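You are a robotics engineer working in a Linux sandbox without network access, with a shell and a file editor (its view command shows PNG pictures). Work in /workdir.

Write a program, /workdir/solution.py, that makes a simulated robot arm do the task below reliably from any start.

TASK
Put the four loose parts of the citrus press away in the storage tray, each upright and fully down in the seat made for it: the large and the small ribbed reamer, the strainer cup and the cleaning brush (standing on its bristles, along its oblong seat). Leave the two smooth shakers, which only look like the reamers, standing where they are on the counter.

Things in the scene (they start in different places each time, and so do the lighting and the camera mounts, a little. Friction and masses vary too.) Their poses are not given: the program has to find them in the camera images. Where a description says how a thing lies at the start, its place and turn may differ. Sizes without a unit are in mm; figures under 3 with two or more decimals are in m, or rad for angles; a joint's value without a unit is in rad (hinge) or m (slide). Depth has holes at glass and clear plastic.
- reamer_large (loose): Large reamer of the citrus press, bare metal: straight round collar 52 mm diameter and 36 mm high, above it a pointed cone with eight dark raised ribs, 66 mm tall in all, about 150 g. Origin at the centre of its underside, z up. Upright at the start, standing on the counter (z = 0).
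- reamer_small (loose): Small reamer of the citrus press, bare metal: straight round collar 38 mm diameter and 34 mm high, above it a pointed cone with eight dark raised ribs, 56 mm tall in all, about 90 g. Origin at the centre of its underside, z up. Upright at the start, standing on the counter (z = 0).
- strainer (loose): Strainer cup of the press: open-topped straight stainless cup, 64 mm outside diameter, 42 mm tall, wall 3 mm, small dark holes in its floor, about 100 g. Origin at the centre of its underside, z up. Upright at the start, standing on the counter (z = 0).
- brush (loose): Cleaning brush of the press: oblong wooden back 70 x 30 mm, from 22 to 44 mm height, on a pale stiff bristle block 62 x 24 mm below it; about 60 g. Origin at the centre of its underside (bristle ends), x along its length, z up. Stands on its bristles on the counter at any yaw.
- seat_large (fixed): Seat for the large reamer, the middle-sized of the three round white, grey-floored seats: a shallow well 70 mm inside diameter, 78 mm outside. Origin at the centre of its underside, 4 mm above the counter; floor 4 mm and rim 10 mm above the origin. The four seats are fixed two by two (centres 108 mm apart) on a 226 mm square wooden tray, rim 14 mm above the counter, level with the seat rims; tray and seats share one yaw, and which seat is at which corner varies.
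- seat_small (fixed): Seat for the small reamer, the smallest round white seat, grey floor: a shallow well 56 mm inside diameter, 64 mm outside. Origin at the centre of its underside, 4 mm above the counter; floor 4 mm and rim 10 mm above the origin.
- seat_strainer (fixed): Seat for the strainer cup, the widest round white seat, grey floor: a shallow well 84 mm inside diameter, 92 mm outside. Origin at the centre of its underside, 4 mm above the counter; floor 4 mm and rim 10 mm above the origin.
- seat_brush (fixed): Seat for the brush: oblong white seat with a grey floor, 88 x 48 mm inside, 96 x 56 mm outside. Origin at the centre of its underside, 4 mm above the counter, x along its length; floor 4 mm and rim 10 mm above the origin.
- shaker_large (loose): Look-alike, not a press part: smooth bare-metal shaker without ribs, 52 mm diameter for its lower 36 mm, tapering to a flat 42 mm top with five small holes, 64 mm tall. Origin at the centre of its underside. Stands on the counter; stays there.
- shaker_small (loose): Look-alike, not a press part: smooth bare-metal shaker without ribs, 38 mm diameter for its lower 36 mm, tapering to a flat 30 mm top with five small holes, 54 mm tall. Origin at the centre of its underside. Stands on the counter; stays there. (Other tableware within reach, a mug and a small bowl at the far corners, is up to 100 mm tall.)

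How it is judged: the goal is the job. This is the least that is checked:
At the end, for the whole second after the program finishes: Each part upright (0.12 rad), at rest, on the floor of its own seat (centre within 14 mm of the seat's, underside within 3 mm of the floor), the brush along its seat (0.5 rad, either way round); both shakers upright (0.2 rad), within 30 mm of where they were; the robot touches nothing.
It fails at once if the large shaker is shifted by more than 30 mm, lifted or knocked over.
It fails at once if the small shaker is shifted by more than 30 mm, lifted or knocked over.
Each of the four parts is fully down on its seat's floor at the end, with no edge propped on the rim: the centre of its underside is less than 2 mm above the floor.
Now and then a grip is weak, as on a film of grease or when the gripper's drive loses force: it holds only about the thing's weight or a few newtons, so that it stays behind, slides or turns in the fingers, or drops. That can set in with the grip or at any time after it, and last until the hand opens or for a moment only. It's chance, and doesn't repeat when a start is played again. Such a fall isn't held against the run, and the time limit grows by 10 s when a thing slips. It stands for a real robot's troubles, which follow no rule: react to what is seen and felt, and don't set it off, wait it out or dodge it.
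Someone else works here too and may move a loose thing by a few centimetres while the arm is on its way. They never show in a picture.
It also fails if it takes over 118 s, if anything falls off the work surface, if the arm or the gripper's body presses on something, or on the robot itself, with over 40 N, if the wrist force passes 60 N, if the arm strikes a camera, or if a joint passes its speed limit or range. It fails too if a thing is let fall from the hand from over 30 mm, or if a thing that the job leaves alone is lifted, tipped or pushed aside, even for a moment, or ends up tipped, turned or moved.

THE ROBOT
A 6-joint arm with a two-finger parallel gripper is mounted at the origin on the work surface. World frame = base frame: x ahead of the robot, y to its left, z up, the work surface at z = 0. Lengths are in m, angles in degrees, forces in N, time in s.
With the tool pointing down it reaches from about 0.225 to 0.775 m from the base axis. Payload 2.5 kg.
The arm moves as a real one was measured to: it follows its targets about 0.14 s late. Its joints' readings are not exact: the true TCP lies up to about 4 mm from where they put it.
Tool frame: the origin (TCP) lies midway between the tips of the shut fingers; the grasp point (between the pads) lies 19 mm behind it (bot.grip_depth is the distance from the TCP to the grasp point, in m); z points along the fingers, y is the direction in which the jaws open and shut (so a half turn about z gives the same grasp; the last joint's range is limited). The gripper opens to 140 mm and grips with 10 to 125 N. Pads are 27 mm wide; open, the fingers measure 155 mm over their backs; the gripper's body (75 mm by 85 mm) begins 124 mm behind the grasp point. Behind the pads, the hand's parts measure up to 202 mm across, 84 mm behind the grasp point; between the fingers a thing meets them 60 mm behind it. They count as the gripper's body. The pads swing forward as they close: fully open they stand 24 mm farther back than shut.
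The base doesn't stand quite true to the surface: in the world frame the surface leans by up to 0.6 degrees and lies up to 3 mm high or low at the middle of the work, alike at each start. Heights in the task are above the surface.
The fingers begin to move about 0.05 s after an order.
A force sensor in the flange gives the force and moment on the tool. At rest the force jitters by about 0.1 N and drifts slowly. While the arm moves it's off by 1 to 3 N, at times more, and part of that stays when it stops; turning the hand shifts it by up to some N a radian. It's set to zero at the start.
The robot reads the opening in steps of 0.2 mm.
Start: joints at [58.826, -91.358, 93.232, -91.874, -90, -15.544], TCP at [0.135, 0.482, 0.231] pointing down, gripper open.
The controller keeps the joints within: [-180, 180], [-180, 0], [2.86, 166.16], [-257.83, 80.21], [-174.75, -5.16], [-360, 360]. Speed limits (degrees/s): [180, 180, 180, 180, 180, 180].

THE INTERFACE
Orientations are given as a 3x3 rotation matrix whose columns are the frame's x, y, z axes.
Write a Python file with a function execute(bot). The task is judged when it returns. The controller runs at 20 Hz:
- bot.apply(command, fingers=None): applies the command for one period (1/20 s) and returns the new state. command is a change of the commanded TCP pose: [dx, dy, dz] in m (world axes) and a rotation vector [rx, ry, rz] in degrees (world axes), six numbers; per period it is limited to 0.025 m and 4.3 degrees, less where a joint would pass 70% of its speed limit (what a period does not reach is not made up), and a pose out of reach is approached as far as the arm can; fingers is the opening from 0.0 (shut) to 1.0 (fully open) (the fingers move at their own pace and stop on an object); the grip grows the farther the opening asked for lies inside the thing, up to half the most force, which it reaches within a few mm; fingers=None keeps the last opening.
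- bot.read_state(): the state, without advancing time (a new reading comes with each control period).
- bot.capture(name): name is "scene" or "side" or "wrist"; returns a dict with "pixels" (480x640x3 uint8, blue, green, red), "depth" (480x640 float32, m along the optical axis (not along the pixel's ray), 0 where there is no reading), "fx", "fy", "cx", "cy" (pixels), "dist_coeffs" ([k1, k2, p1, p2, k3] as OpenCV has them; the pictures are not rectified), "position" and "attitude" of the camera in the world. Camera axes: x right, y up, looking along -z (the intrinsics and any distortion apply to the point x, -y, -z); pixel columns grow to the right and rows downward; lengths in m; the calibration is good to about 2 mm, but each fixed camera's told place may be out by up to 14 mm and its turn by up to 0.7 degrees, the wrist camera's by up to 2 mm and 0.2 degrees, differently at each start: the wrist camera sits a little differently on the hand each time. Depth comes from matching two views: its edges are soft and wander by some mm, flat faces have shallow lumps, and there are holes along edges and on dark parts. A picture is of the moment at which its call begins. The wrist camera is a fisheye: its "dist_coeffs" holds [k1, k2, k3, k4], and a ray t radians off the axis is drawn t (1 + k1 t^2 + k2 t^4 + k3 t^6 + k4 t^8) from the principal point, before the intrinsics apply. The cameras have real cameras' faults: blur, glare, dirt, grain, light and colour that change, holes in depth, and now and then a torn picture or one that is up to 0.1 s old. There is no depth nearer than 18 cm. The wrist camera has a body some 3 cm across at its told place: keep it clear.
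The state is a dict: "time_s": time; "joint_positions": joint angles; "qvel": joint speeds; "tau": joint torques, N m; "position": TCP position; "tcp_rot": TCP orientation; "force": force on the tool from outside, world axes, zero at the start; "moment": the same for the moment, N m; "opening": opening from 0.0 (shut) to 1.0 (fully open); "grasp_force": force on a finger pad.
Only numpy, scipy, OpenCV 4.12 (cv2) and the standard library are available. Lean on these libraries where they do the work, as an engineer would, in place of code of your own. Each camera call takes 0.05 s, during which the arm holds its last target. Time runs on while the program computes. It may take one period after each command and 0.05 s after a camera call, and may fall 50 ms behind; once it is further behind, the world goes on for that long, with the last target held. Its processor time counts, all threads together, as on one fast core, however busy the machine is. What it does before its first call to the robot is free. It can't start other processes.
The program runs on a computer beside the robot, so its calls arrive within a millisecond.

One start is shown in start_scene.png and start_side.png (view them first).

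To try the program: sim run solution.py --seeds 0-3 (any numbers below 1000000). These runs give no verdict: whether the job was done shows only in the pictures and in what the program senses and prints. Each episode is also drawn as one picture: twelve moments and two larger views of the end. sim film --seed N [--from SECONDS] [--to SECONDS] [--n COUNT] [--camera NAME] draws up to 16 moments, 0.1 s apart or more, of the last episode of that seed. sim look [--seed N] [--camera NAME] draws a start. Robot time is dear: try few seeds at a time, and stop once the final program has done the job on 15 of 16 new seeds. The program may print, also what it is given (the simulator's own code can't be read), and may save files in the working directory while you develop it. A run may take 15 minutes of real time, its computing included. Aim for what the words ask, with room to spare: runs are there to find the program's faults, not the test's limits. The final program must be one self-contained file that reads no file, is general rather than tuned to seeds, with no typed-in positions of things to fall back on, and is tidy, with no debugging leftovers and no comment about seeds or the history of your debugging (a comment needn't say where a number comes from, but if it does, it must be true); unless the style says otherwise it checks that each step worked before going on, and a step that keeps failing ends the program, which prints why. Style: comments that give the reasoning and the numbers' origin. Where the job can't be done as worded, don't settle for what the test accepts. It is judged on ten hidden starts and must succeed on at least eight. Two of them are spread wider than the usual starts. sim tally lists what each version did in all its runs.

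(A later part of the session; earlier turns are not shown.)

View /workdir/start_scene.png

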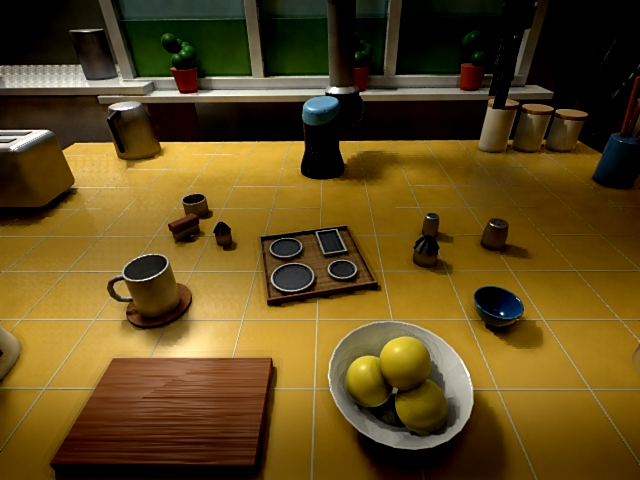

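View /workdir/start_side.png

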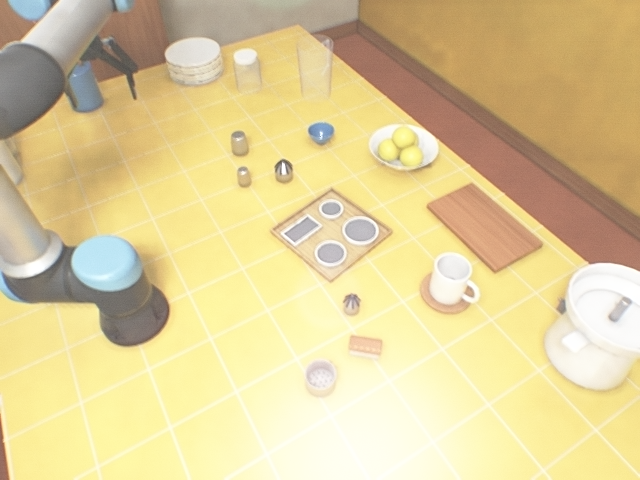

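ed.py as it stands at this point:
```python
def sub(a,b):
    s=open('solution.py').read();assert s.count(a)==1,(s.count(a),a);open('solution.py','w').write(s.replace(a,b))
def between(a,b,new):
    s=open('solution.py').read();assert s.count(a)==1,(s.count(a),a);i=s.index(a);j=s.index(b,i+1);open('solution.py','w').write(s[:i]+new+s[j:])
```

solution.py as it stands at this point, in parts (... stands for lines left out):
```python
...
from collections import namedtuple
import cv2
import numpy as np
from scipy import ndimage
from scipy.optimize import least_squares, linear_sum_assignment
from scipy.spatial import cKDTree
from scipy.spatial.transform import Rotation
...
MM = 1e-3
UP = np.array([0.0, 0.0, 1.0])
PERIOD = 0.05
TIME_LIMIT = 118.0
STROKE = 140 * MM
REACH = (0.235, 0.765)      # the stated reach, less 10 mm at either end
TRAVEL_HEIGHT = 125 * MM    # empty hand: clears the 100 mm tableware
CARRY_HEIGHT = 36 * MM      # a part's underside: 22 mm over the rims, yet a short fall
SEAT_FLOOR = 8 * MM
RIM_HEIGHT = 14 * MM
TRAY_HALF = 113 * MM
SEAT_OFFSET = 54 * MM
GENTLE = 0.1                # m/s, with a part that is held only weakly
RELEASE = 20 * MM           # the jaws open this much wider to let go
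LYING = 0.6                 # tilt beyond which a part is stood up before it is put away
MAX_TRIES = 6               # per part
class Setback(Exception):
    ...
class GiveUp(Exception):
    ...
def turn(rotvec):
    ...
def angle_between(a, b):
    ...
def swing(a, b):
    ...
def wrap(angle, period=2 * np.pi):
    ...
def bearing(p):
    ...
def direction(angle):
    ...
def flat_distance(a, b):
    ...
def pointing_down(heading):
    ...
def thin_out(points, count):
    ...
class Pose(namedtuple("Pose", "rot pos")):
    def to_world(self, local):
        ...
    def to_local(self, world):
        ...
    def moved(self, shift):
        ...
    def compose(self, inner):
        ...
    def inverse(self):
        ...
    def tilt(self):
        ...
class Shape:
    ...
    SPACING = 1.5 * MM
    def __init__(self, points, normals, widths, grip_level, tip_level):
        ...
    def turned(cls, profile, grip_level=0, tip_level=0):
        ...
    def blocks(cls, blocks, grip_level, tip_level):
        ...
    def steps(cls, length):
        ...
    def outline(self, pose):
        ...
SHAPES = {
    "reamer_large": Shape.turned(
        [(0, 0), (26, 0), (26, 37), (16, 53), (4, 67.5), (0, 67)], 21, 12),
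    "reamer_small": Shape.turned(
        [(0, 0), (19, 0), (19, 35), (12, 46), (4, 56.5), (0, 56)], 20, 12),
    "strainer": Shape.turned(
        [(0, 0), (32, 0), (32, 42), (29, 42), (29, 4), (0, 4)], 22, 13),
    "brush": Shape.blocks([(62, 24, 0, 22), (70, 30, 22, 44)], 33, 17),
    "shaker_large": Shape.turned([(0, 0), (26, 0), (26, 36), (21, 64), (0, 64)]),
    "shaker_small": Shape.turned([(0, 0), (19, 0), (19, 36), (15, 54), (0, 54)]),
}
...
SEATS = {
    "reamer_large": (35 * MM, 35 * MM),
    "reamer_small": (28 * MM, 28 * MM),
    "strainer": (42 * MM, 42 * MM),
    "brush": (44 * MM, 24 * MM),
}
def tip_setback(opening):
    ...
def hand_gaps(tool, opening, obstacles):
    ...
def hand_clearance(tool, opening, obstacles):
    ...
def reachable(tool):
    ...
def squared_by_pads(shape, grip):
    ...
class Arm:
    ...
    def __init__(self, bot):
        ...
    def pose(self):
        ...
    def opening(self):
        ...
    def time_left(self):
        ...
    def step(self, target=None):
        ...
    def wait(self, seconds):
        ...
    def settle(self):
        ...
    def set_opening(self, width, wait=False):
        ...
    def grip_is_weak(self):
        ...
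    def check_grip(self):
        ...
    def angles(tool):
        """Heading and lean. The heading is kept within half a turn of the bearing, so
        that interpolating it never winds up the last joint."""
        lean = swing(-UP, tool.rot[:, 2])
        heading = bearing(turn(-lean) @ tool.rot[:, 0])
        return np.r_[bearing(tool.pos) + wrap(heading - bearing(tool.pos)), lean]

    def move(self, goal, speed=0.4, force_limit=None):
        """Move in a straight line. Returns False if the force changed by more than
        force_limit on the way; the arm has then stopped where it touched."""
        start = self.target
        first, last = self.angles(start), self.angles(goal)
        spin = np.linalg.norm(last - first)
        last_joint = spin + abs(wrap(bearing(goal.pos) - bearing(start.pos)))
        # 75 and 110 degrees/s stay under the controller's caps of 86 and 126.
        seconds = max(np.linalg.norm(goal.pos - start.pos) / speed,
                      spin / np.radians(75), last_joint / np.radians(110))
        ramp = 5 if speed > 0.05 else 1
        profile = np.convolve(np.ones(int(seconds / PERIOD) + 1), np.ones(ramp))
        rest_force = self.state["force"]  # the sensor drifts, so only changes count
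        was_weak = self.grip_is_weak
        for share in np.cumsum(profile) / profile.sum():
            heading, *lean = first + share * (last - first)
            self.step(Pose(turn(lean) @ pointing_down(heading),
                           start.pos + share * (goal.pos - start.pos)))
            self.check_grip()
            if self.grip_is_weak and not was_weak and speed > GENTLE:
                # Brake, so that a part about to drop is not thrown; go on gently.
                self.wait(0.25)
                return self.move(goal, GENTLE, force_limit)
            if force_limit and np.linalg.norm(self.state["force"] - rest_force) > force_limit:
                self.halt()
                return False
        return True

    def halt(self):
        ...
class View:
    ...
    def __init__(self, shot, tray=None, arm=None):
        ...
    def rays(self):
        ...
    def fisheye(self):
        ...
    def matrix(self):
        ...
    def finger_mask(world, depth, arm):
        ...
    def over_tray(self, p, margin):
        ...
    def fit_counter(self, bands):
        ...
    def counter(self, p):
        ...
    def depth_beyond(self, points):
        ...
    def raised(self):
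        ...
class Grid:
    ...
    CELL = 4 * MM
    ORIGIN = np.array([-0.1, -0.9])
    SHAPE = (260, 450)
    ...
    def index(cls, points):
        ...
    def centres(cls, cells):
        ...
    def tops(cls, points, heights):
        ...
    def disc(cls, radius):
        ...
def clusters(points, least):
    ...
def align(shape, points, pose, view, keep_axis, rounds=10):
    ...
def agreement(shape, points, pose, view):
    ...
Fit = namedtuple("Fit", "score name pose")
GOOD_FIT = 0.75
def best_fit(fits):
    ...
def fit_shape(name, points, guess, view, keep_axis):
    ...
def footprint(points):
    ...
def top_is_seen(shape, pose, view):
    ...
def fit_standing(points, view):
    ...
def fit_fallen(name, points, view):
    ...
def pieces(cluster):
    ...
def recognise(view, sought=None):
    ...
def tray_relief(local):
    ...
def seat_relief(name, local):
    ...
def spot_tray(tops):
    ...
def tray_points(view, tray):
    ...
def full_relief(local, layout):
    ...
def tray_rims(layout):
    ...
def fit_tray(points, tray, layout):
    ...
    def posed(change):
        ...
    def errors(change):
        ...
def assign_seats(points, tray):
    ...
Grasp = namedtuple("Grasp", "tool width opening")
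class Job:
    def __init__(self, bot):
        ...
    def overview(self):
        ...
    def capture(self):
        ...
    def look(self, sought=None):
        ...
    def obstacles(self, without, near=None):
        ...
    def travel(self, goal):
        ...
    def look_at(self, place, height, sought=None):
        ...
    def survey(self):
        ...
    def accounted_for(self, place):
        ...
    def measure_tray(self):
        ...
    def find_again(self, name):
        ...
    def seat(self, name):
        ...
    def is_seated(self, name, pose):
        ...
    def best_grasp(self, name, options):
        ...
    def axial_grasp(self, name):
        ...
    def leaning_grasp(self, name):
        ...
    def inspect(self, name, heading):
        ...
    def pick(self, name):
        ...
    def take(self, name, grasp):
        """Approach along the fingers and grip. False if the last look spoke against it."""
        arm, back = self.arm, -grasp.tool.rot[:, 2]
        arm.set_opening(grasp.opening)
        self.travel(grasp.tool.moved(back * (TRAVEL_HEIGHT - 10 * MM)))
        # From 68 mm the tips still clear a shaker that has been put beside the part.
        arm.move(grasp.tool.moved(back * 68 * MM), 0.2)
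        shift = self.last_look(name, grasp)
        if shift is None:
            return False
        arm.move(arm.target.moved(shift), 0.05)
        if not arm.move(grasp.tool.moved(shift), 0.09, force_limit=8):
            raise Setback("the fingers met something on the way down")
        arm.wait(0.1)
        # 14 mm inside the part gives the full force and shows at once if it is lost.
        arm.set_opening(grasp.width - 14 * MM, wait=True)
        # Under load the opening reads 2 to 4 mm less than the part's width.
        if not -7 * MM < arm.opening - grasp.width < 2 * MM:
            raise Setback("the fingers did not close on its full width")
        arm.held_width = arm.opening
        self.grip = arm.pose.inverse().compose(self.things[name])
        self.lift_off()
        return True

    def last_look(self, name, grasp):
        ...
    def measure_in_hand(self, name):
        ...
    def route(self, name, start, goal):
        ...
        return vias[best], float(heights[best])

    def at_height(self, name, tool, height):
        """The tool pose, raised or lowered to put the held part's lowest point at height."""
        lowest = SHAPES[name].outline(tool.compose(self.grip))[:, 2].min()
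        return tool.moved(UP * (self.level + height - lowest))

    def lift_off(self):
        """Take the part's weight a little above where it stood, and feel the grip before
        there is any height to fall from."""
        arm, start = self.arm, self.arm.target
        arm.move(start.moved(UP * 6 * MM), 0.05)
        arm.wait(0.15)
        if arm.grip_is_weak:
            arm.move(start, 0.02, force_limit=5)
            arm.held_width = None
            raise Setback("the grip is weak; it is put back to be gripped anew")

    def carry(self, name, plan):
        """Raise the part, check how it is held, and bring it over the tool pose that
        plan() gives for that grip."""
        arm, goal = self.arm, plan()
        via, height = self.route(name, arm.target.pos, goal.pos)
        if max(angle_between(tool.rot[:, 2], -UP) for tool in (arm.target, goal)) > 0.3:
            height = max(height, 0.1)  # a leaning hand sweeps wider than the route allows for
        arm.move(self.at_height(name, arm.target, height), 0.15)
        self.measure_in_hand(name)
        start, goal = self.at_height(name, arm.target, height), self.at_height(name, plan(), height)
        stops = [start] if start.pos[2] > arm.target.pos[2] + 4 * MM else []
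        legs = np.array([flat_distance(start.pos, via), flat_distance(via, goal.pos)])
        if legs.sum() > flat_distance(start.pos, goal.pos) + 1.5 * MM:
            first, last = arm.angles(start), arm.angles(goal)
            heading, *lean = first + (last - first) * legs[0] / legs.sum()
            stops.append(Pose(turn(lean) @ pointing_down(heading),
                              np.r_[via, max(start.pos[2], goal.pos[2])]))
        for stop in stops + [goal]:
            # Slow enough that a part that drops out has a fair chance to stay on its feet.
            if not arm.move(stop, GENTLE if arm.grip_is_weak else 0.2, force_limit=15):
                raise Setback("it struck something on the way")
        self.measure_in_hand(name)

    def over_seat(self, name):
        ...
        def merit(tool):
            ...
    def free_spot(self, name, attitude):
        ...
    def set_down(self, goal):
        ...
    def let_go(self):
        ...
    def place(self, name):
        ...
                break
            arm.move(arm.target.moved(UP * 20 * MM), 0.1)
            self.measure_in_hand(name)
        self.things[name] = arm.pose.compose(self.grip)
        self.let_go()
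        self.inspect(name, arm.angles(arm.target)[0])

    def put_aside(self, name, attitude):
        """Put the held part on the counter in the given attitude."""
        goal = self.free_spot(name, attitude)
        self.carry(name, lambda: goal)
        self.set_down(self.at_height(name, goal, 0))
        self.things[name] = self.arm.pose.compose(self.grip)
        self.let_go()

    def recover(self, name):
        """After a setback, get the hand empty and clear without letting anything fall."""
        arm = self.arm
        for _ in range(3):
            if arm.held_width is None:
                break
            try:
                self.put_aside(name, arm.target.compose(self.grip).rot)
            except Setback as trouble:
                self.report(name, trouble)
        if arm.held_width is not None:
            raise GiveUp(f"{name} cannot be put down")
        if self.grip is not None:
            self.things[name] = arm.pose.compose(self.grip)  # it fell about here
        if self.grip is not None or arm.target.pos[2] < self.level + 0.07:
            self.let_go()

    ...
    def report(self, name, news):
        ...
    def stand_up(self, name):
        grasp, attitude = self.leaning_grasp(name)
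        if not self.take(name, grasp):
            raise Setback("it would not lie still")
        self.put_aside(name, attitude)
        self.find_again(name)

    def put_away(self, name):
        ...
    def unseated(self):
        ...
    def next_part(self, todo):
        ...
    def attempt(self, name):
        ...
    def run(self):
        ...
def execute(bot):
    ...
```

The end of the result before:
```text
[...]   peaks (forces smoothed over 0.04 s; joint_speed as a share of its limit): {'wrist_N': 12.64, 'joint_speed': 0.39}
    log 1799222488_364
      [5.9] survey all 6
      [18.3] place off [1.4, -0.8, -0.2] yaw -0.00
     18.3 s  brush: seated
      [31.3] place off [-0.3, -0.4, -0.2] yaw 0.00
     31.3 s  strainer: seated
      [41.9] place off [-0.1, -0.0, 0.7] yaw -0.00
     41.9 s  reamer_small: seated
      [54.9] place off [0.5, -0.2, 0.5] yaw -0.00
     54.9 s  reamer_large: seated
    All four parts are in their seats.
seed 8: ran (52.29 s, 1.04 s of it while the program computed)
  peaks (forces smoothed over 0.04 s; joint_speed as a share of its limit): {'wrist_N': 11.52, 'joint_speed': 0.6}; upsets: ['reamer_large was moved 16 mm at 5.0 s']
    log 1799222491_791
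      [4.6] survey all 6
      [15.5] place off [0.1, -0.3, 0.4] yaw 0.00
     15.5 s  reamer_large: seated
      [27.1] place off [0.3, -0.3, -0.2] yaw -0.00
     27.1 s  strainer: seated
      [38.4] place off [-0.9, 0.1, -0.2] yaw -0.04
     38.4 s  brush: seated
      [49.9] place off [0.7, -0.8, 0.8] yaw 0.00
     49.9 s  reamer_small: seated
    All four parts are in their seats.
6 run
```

```bash
cd /workdir; rm logs/*; cat > e4.py <<'E'
from ed import *
between("    def lift_off","    def carry(self","")
sub("        self.lift_off()\n","")
sub('''        arm.move(self.at_height(name, arm.target, height), 0.15)
''','''        origin = arm.target
        arm.move(self.at_height(name, origin, height), 0.15, stop_if_weak=fresh)
        if fresh and arm.grip_is_weak:
            arm.move(origin, 0.02, force_limit=5)
            arm.held_width = None
            raise Setback("the grip is weak; it is put back to be gripped anew")
''')
sub('''    def carry(self, name, plan):
        """Raise the part, check how it is held, and bring it over the tool pose that
        plan() gives for that grip."""''','''    def carry(self, name, plan, fresh=True):
        """Raise the part, check how it is held, and bring it over the tool pose that
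        plan() gives for that grip. fresh: it still rests where it was gripped."""''')
sub('''    def put_aside(self, name, attitude):''','''    def put_aside(self, name, attitude, fresh):''')
sub("self.carry(name, lambda: goal)","self.carry(name, lambda: goal, fresh)")
sub("compose(self.grip).rot)\n            except","compose(self.grip).rot, fresh=False)\n            except")
sub("self.put_aside(name, attitude)","self.put_aside(name, attitude, fresh=True)")
sub("force_limit=None):","force_limit=None, stop_if_weak=False):")
sub('''                # Brake, so that a part about to drop is not thrown; go on gently.
                self.wait(0.25)
                return self.move(goal, GENTLE, force_limit)
''','''                # Brake, so that a part about to drop is not thrown, and go on gently.
                return not stop_if_weak and self.move(goal, GENTLE, force_limit)
''')
sub('''        """Move in a straight line. Returns False if the force changed by more than
        force_limit on the way; the arm has then stopped where it touched."""''','''        """Move in a straight line. Returns False if it stopped short: where the force
        changed by more than force_limit or, if asked, where the grip weakened."""''')
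E
python3 e4.py
cat > drop.py <<'E'
_rng=np.random.default_rng();_D={'t0':None,'at':None,'n':0,'until':-1,'w':0}
def _tamper(s,f):
    t=s['time_s']
    if t<_D['until']:return _D['w']
    if s['grasp_force']>30:
        if _D['t0'] is None:_D['t0']=t;_D['at']=_rng.uniform(1.3,3.6)
        if _D['n']<2 and t-_D['t0']>_D['at']:
            _D['n']+=1;_D['until']=t+.2;_D['w']=s['opening']+.045;_D['t0']=None;print('  DROP at %.1f'%t,_mm(s['position']));return _D['w']
    else:_D['t0']=None
    return f
E
cat solution.py hook.py drop.py > dev.py; sim run dev.py --seeds 9-12 > out.txt 2>&1; grep -vE "last_look|measure_in|route|set_down|drawn|printed" out.txt
```

```text
seed 9: ran (64.48 s, 1.38 s of it while the program computed)
  peaks (forces smoothed over 0.04 s; joint_speed as a share of its limit): {'wrist_N': 36.25, 'joint_speed': 0.46}; upsets: ['reamer_large was moved 22 mm at 50.3 s']
    log 1799222604_870
      [4.7] survey all 6
      DROP at 11.4 [496.0, -104.3, 61.2]
     12.1 s  brush: it slipped in the fingers
      [13.8] find_again [530.5, -82.2, 18.9] tilt 0.14
      DROP at 20.4 [547.0, -68.1, 50.4]
      [24.7] place off [-0.6, -0.5, -0.3] yaw -0.04
     24.7 s  brush: seated
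      [38.5] place off [0.3, 0.2, -0.3] yaw -0.00
     38.5 s  strainer: seated
      [49.0] place off [-0.1, 0.2, 0.6] yaw -0.00
     49.0 s  reamer_small: seated
      [61.5] place off [0.1, 0.2, -0.0] yaw 0.00
     61.5 s  reamer_large: seated
    All four parts are in their seats.
seed 10: ran (62.77 s, 0.77 s of it while the program computed)
  peaks (forces smoothed over 0.04 s; joint_speed as a share of its limit): {'wrist_N': 21.68, 'joint_speed': 0.45}
    log 1799222604_358
      [5.8] survey all 6
      DROP at 12.2 [447.5, -63.9, 52.7]
     12.9 s  reamer_small: it slipped in the fingers
      DROP at 15.5 [327.3, -3.9, 65.5]
      [18.2] find_again [332.5, -13.4, 5.5] tilt 0.00
      [27.1] place off [0.1, -0.8, 0.7] yaw 0.00
     27.1 s  reamer_small: seated
      [37.3] place off [-0.0, 0.6, 0.5] yaw -0.00
     37.3 s  reamer_large: seated
      [48.2] place off [1.0, 2.2, -0.2] yaw -0.05
     48.2 s  brush: seated
      [60.3] place off [0.6, -0.2, -0.3] yaw -0.00
     60.3 s  strainer: seated
    All four parts are in their seats.
seed 11: ran (71.45 s, 1.0 s of it while the program computed)
  peaks (forces smoothed over 0.04 s; joint_speed as a share of its limit): {'wrist_N': 44.48, 'joint_speed': 0.52}
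    log 1799222604_986
      [6.1] survey all 6
     12.4 s  strainer: it slipped in the fingers
      [14.2] find_again [387.0, -158.8, 5.4] tilt 0.00
      DROP at 21.1 [425.0, 28.9, 41.1]
      [25.3] place off [0.3, 0.3, -0.2] yaw -0.00
     25.3 s  strainer: seated
     30.4 s  reamer_large: the grip is weak; it is put back to be gripped anew
      [32.4] find_again [583.1, 207.8, 4.5] tilt 0.00
      DROP at 39.1 [525.6, -11.7, 43.5]
      [43.3] place off [0.9, -0.3, 0.5] yaw -0.00
     43.3 s  reamer_large: seated
      [55.9] place off [1.6, -0.4, -0.1] yaw -0.01
     55.9 s  brush: seated
      [68.7] place off [-0.1, -1.0, 0.8] yaw -0.00
     68.7 s  reamer_small: seated
    All four parts are in their seats.
seed 12: ran (61.28 s, 0.98 s of it while the program computed)
  peaks (forces smoothed over 0.04 s; joint_speed as a share of its limit): {'wrist_N': 12.81, 'joint_speed': 0.43}
    log 1799222604_198
      [4.3] survey all 6
      DROP at 11.4 [530.1, -107.7, 71.6]
     12.2 s  reamer_small: it slipped in the fingers
      [14.7] find_again [528.9, -103.1, 16.4] tilt 0.00
     14.7 s  reamer_small: seated
      DROP at 20.5 [431.5, -165.5, 55.0]
     21.3 s  reamer_large: it slipped in the fingers
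      [23.0] find_again [434.5, -111.3, 8.1] tilt 0.00
      [33.0] place off [0.3, -0.6, 0.1] yaw -0.00
     33.0 s  reamer_large: seated
      [44.4] place off [0.8, -0.1, -0.3] yaw 0.00
     44.4 s  strainer: seated
      [57.7] place off [-1.2, 0.6, -0.2] yaw 0.01
     57.7 s  brush: seated
    All four parts are in their seats.
4 run
```

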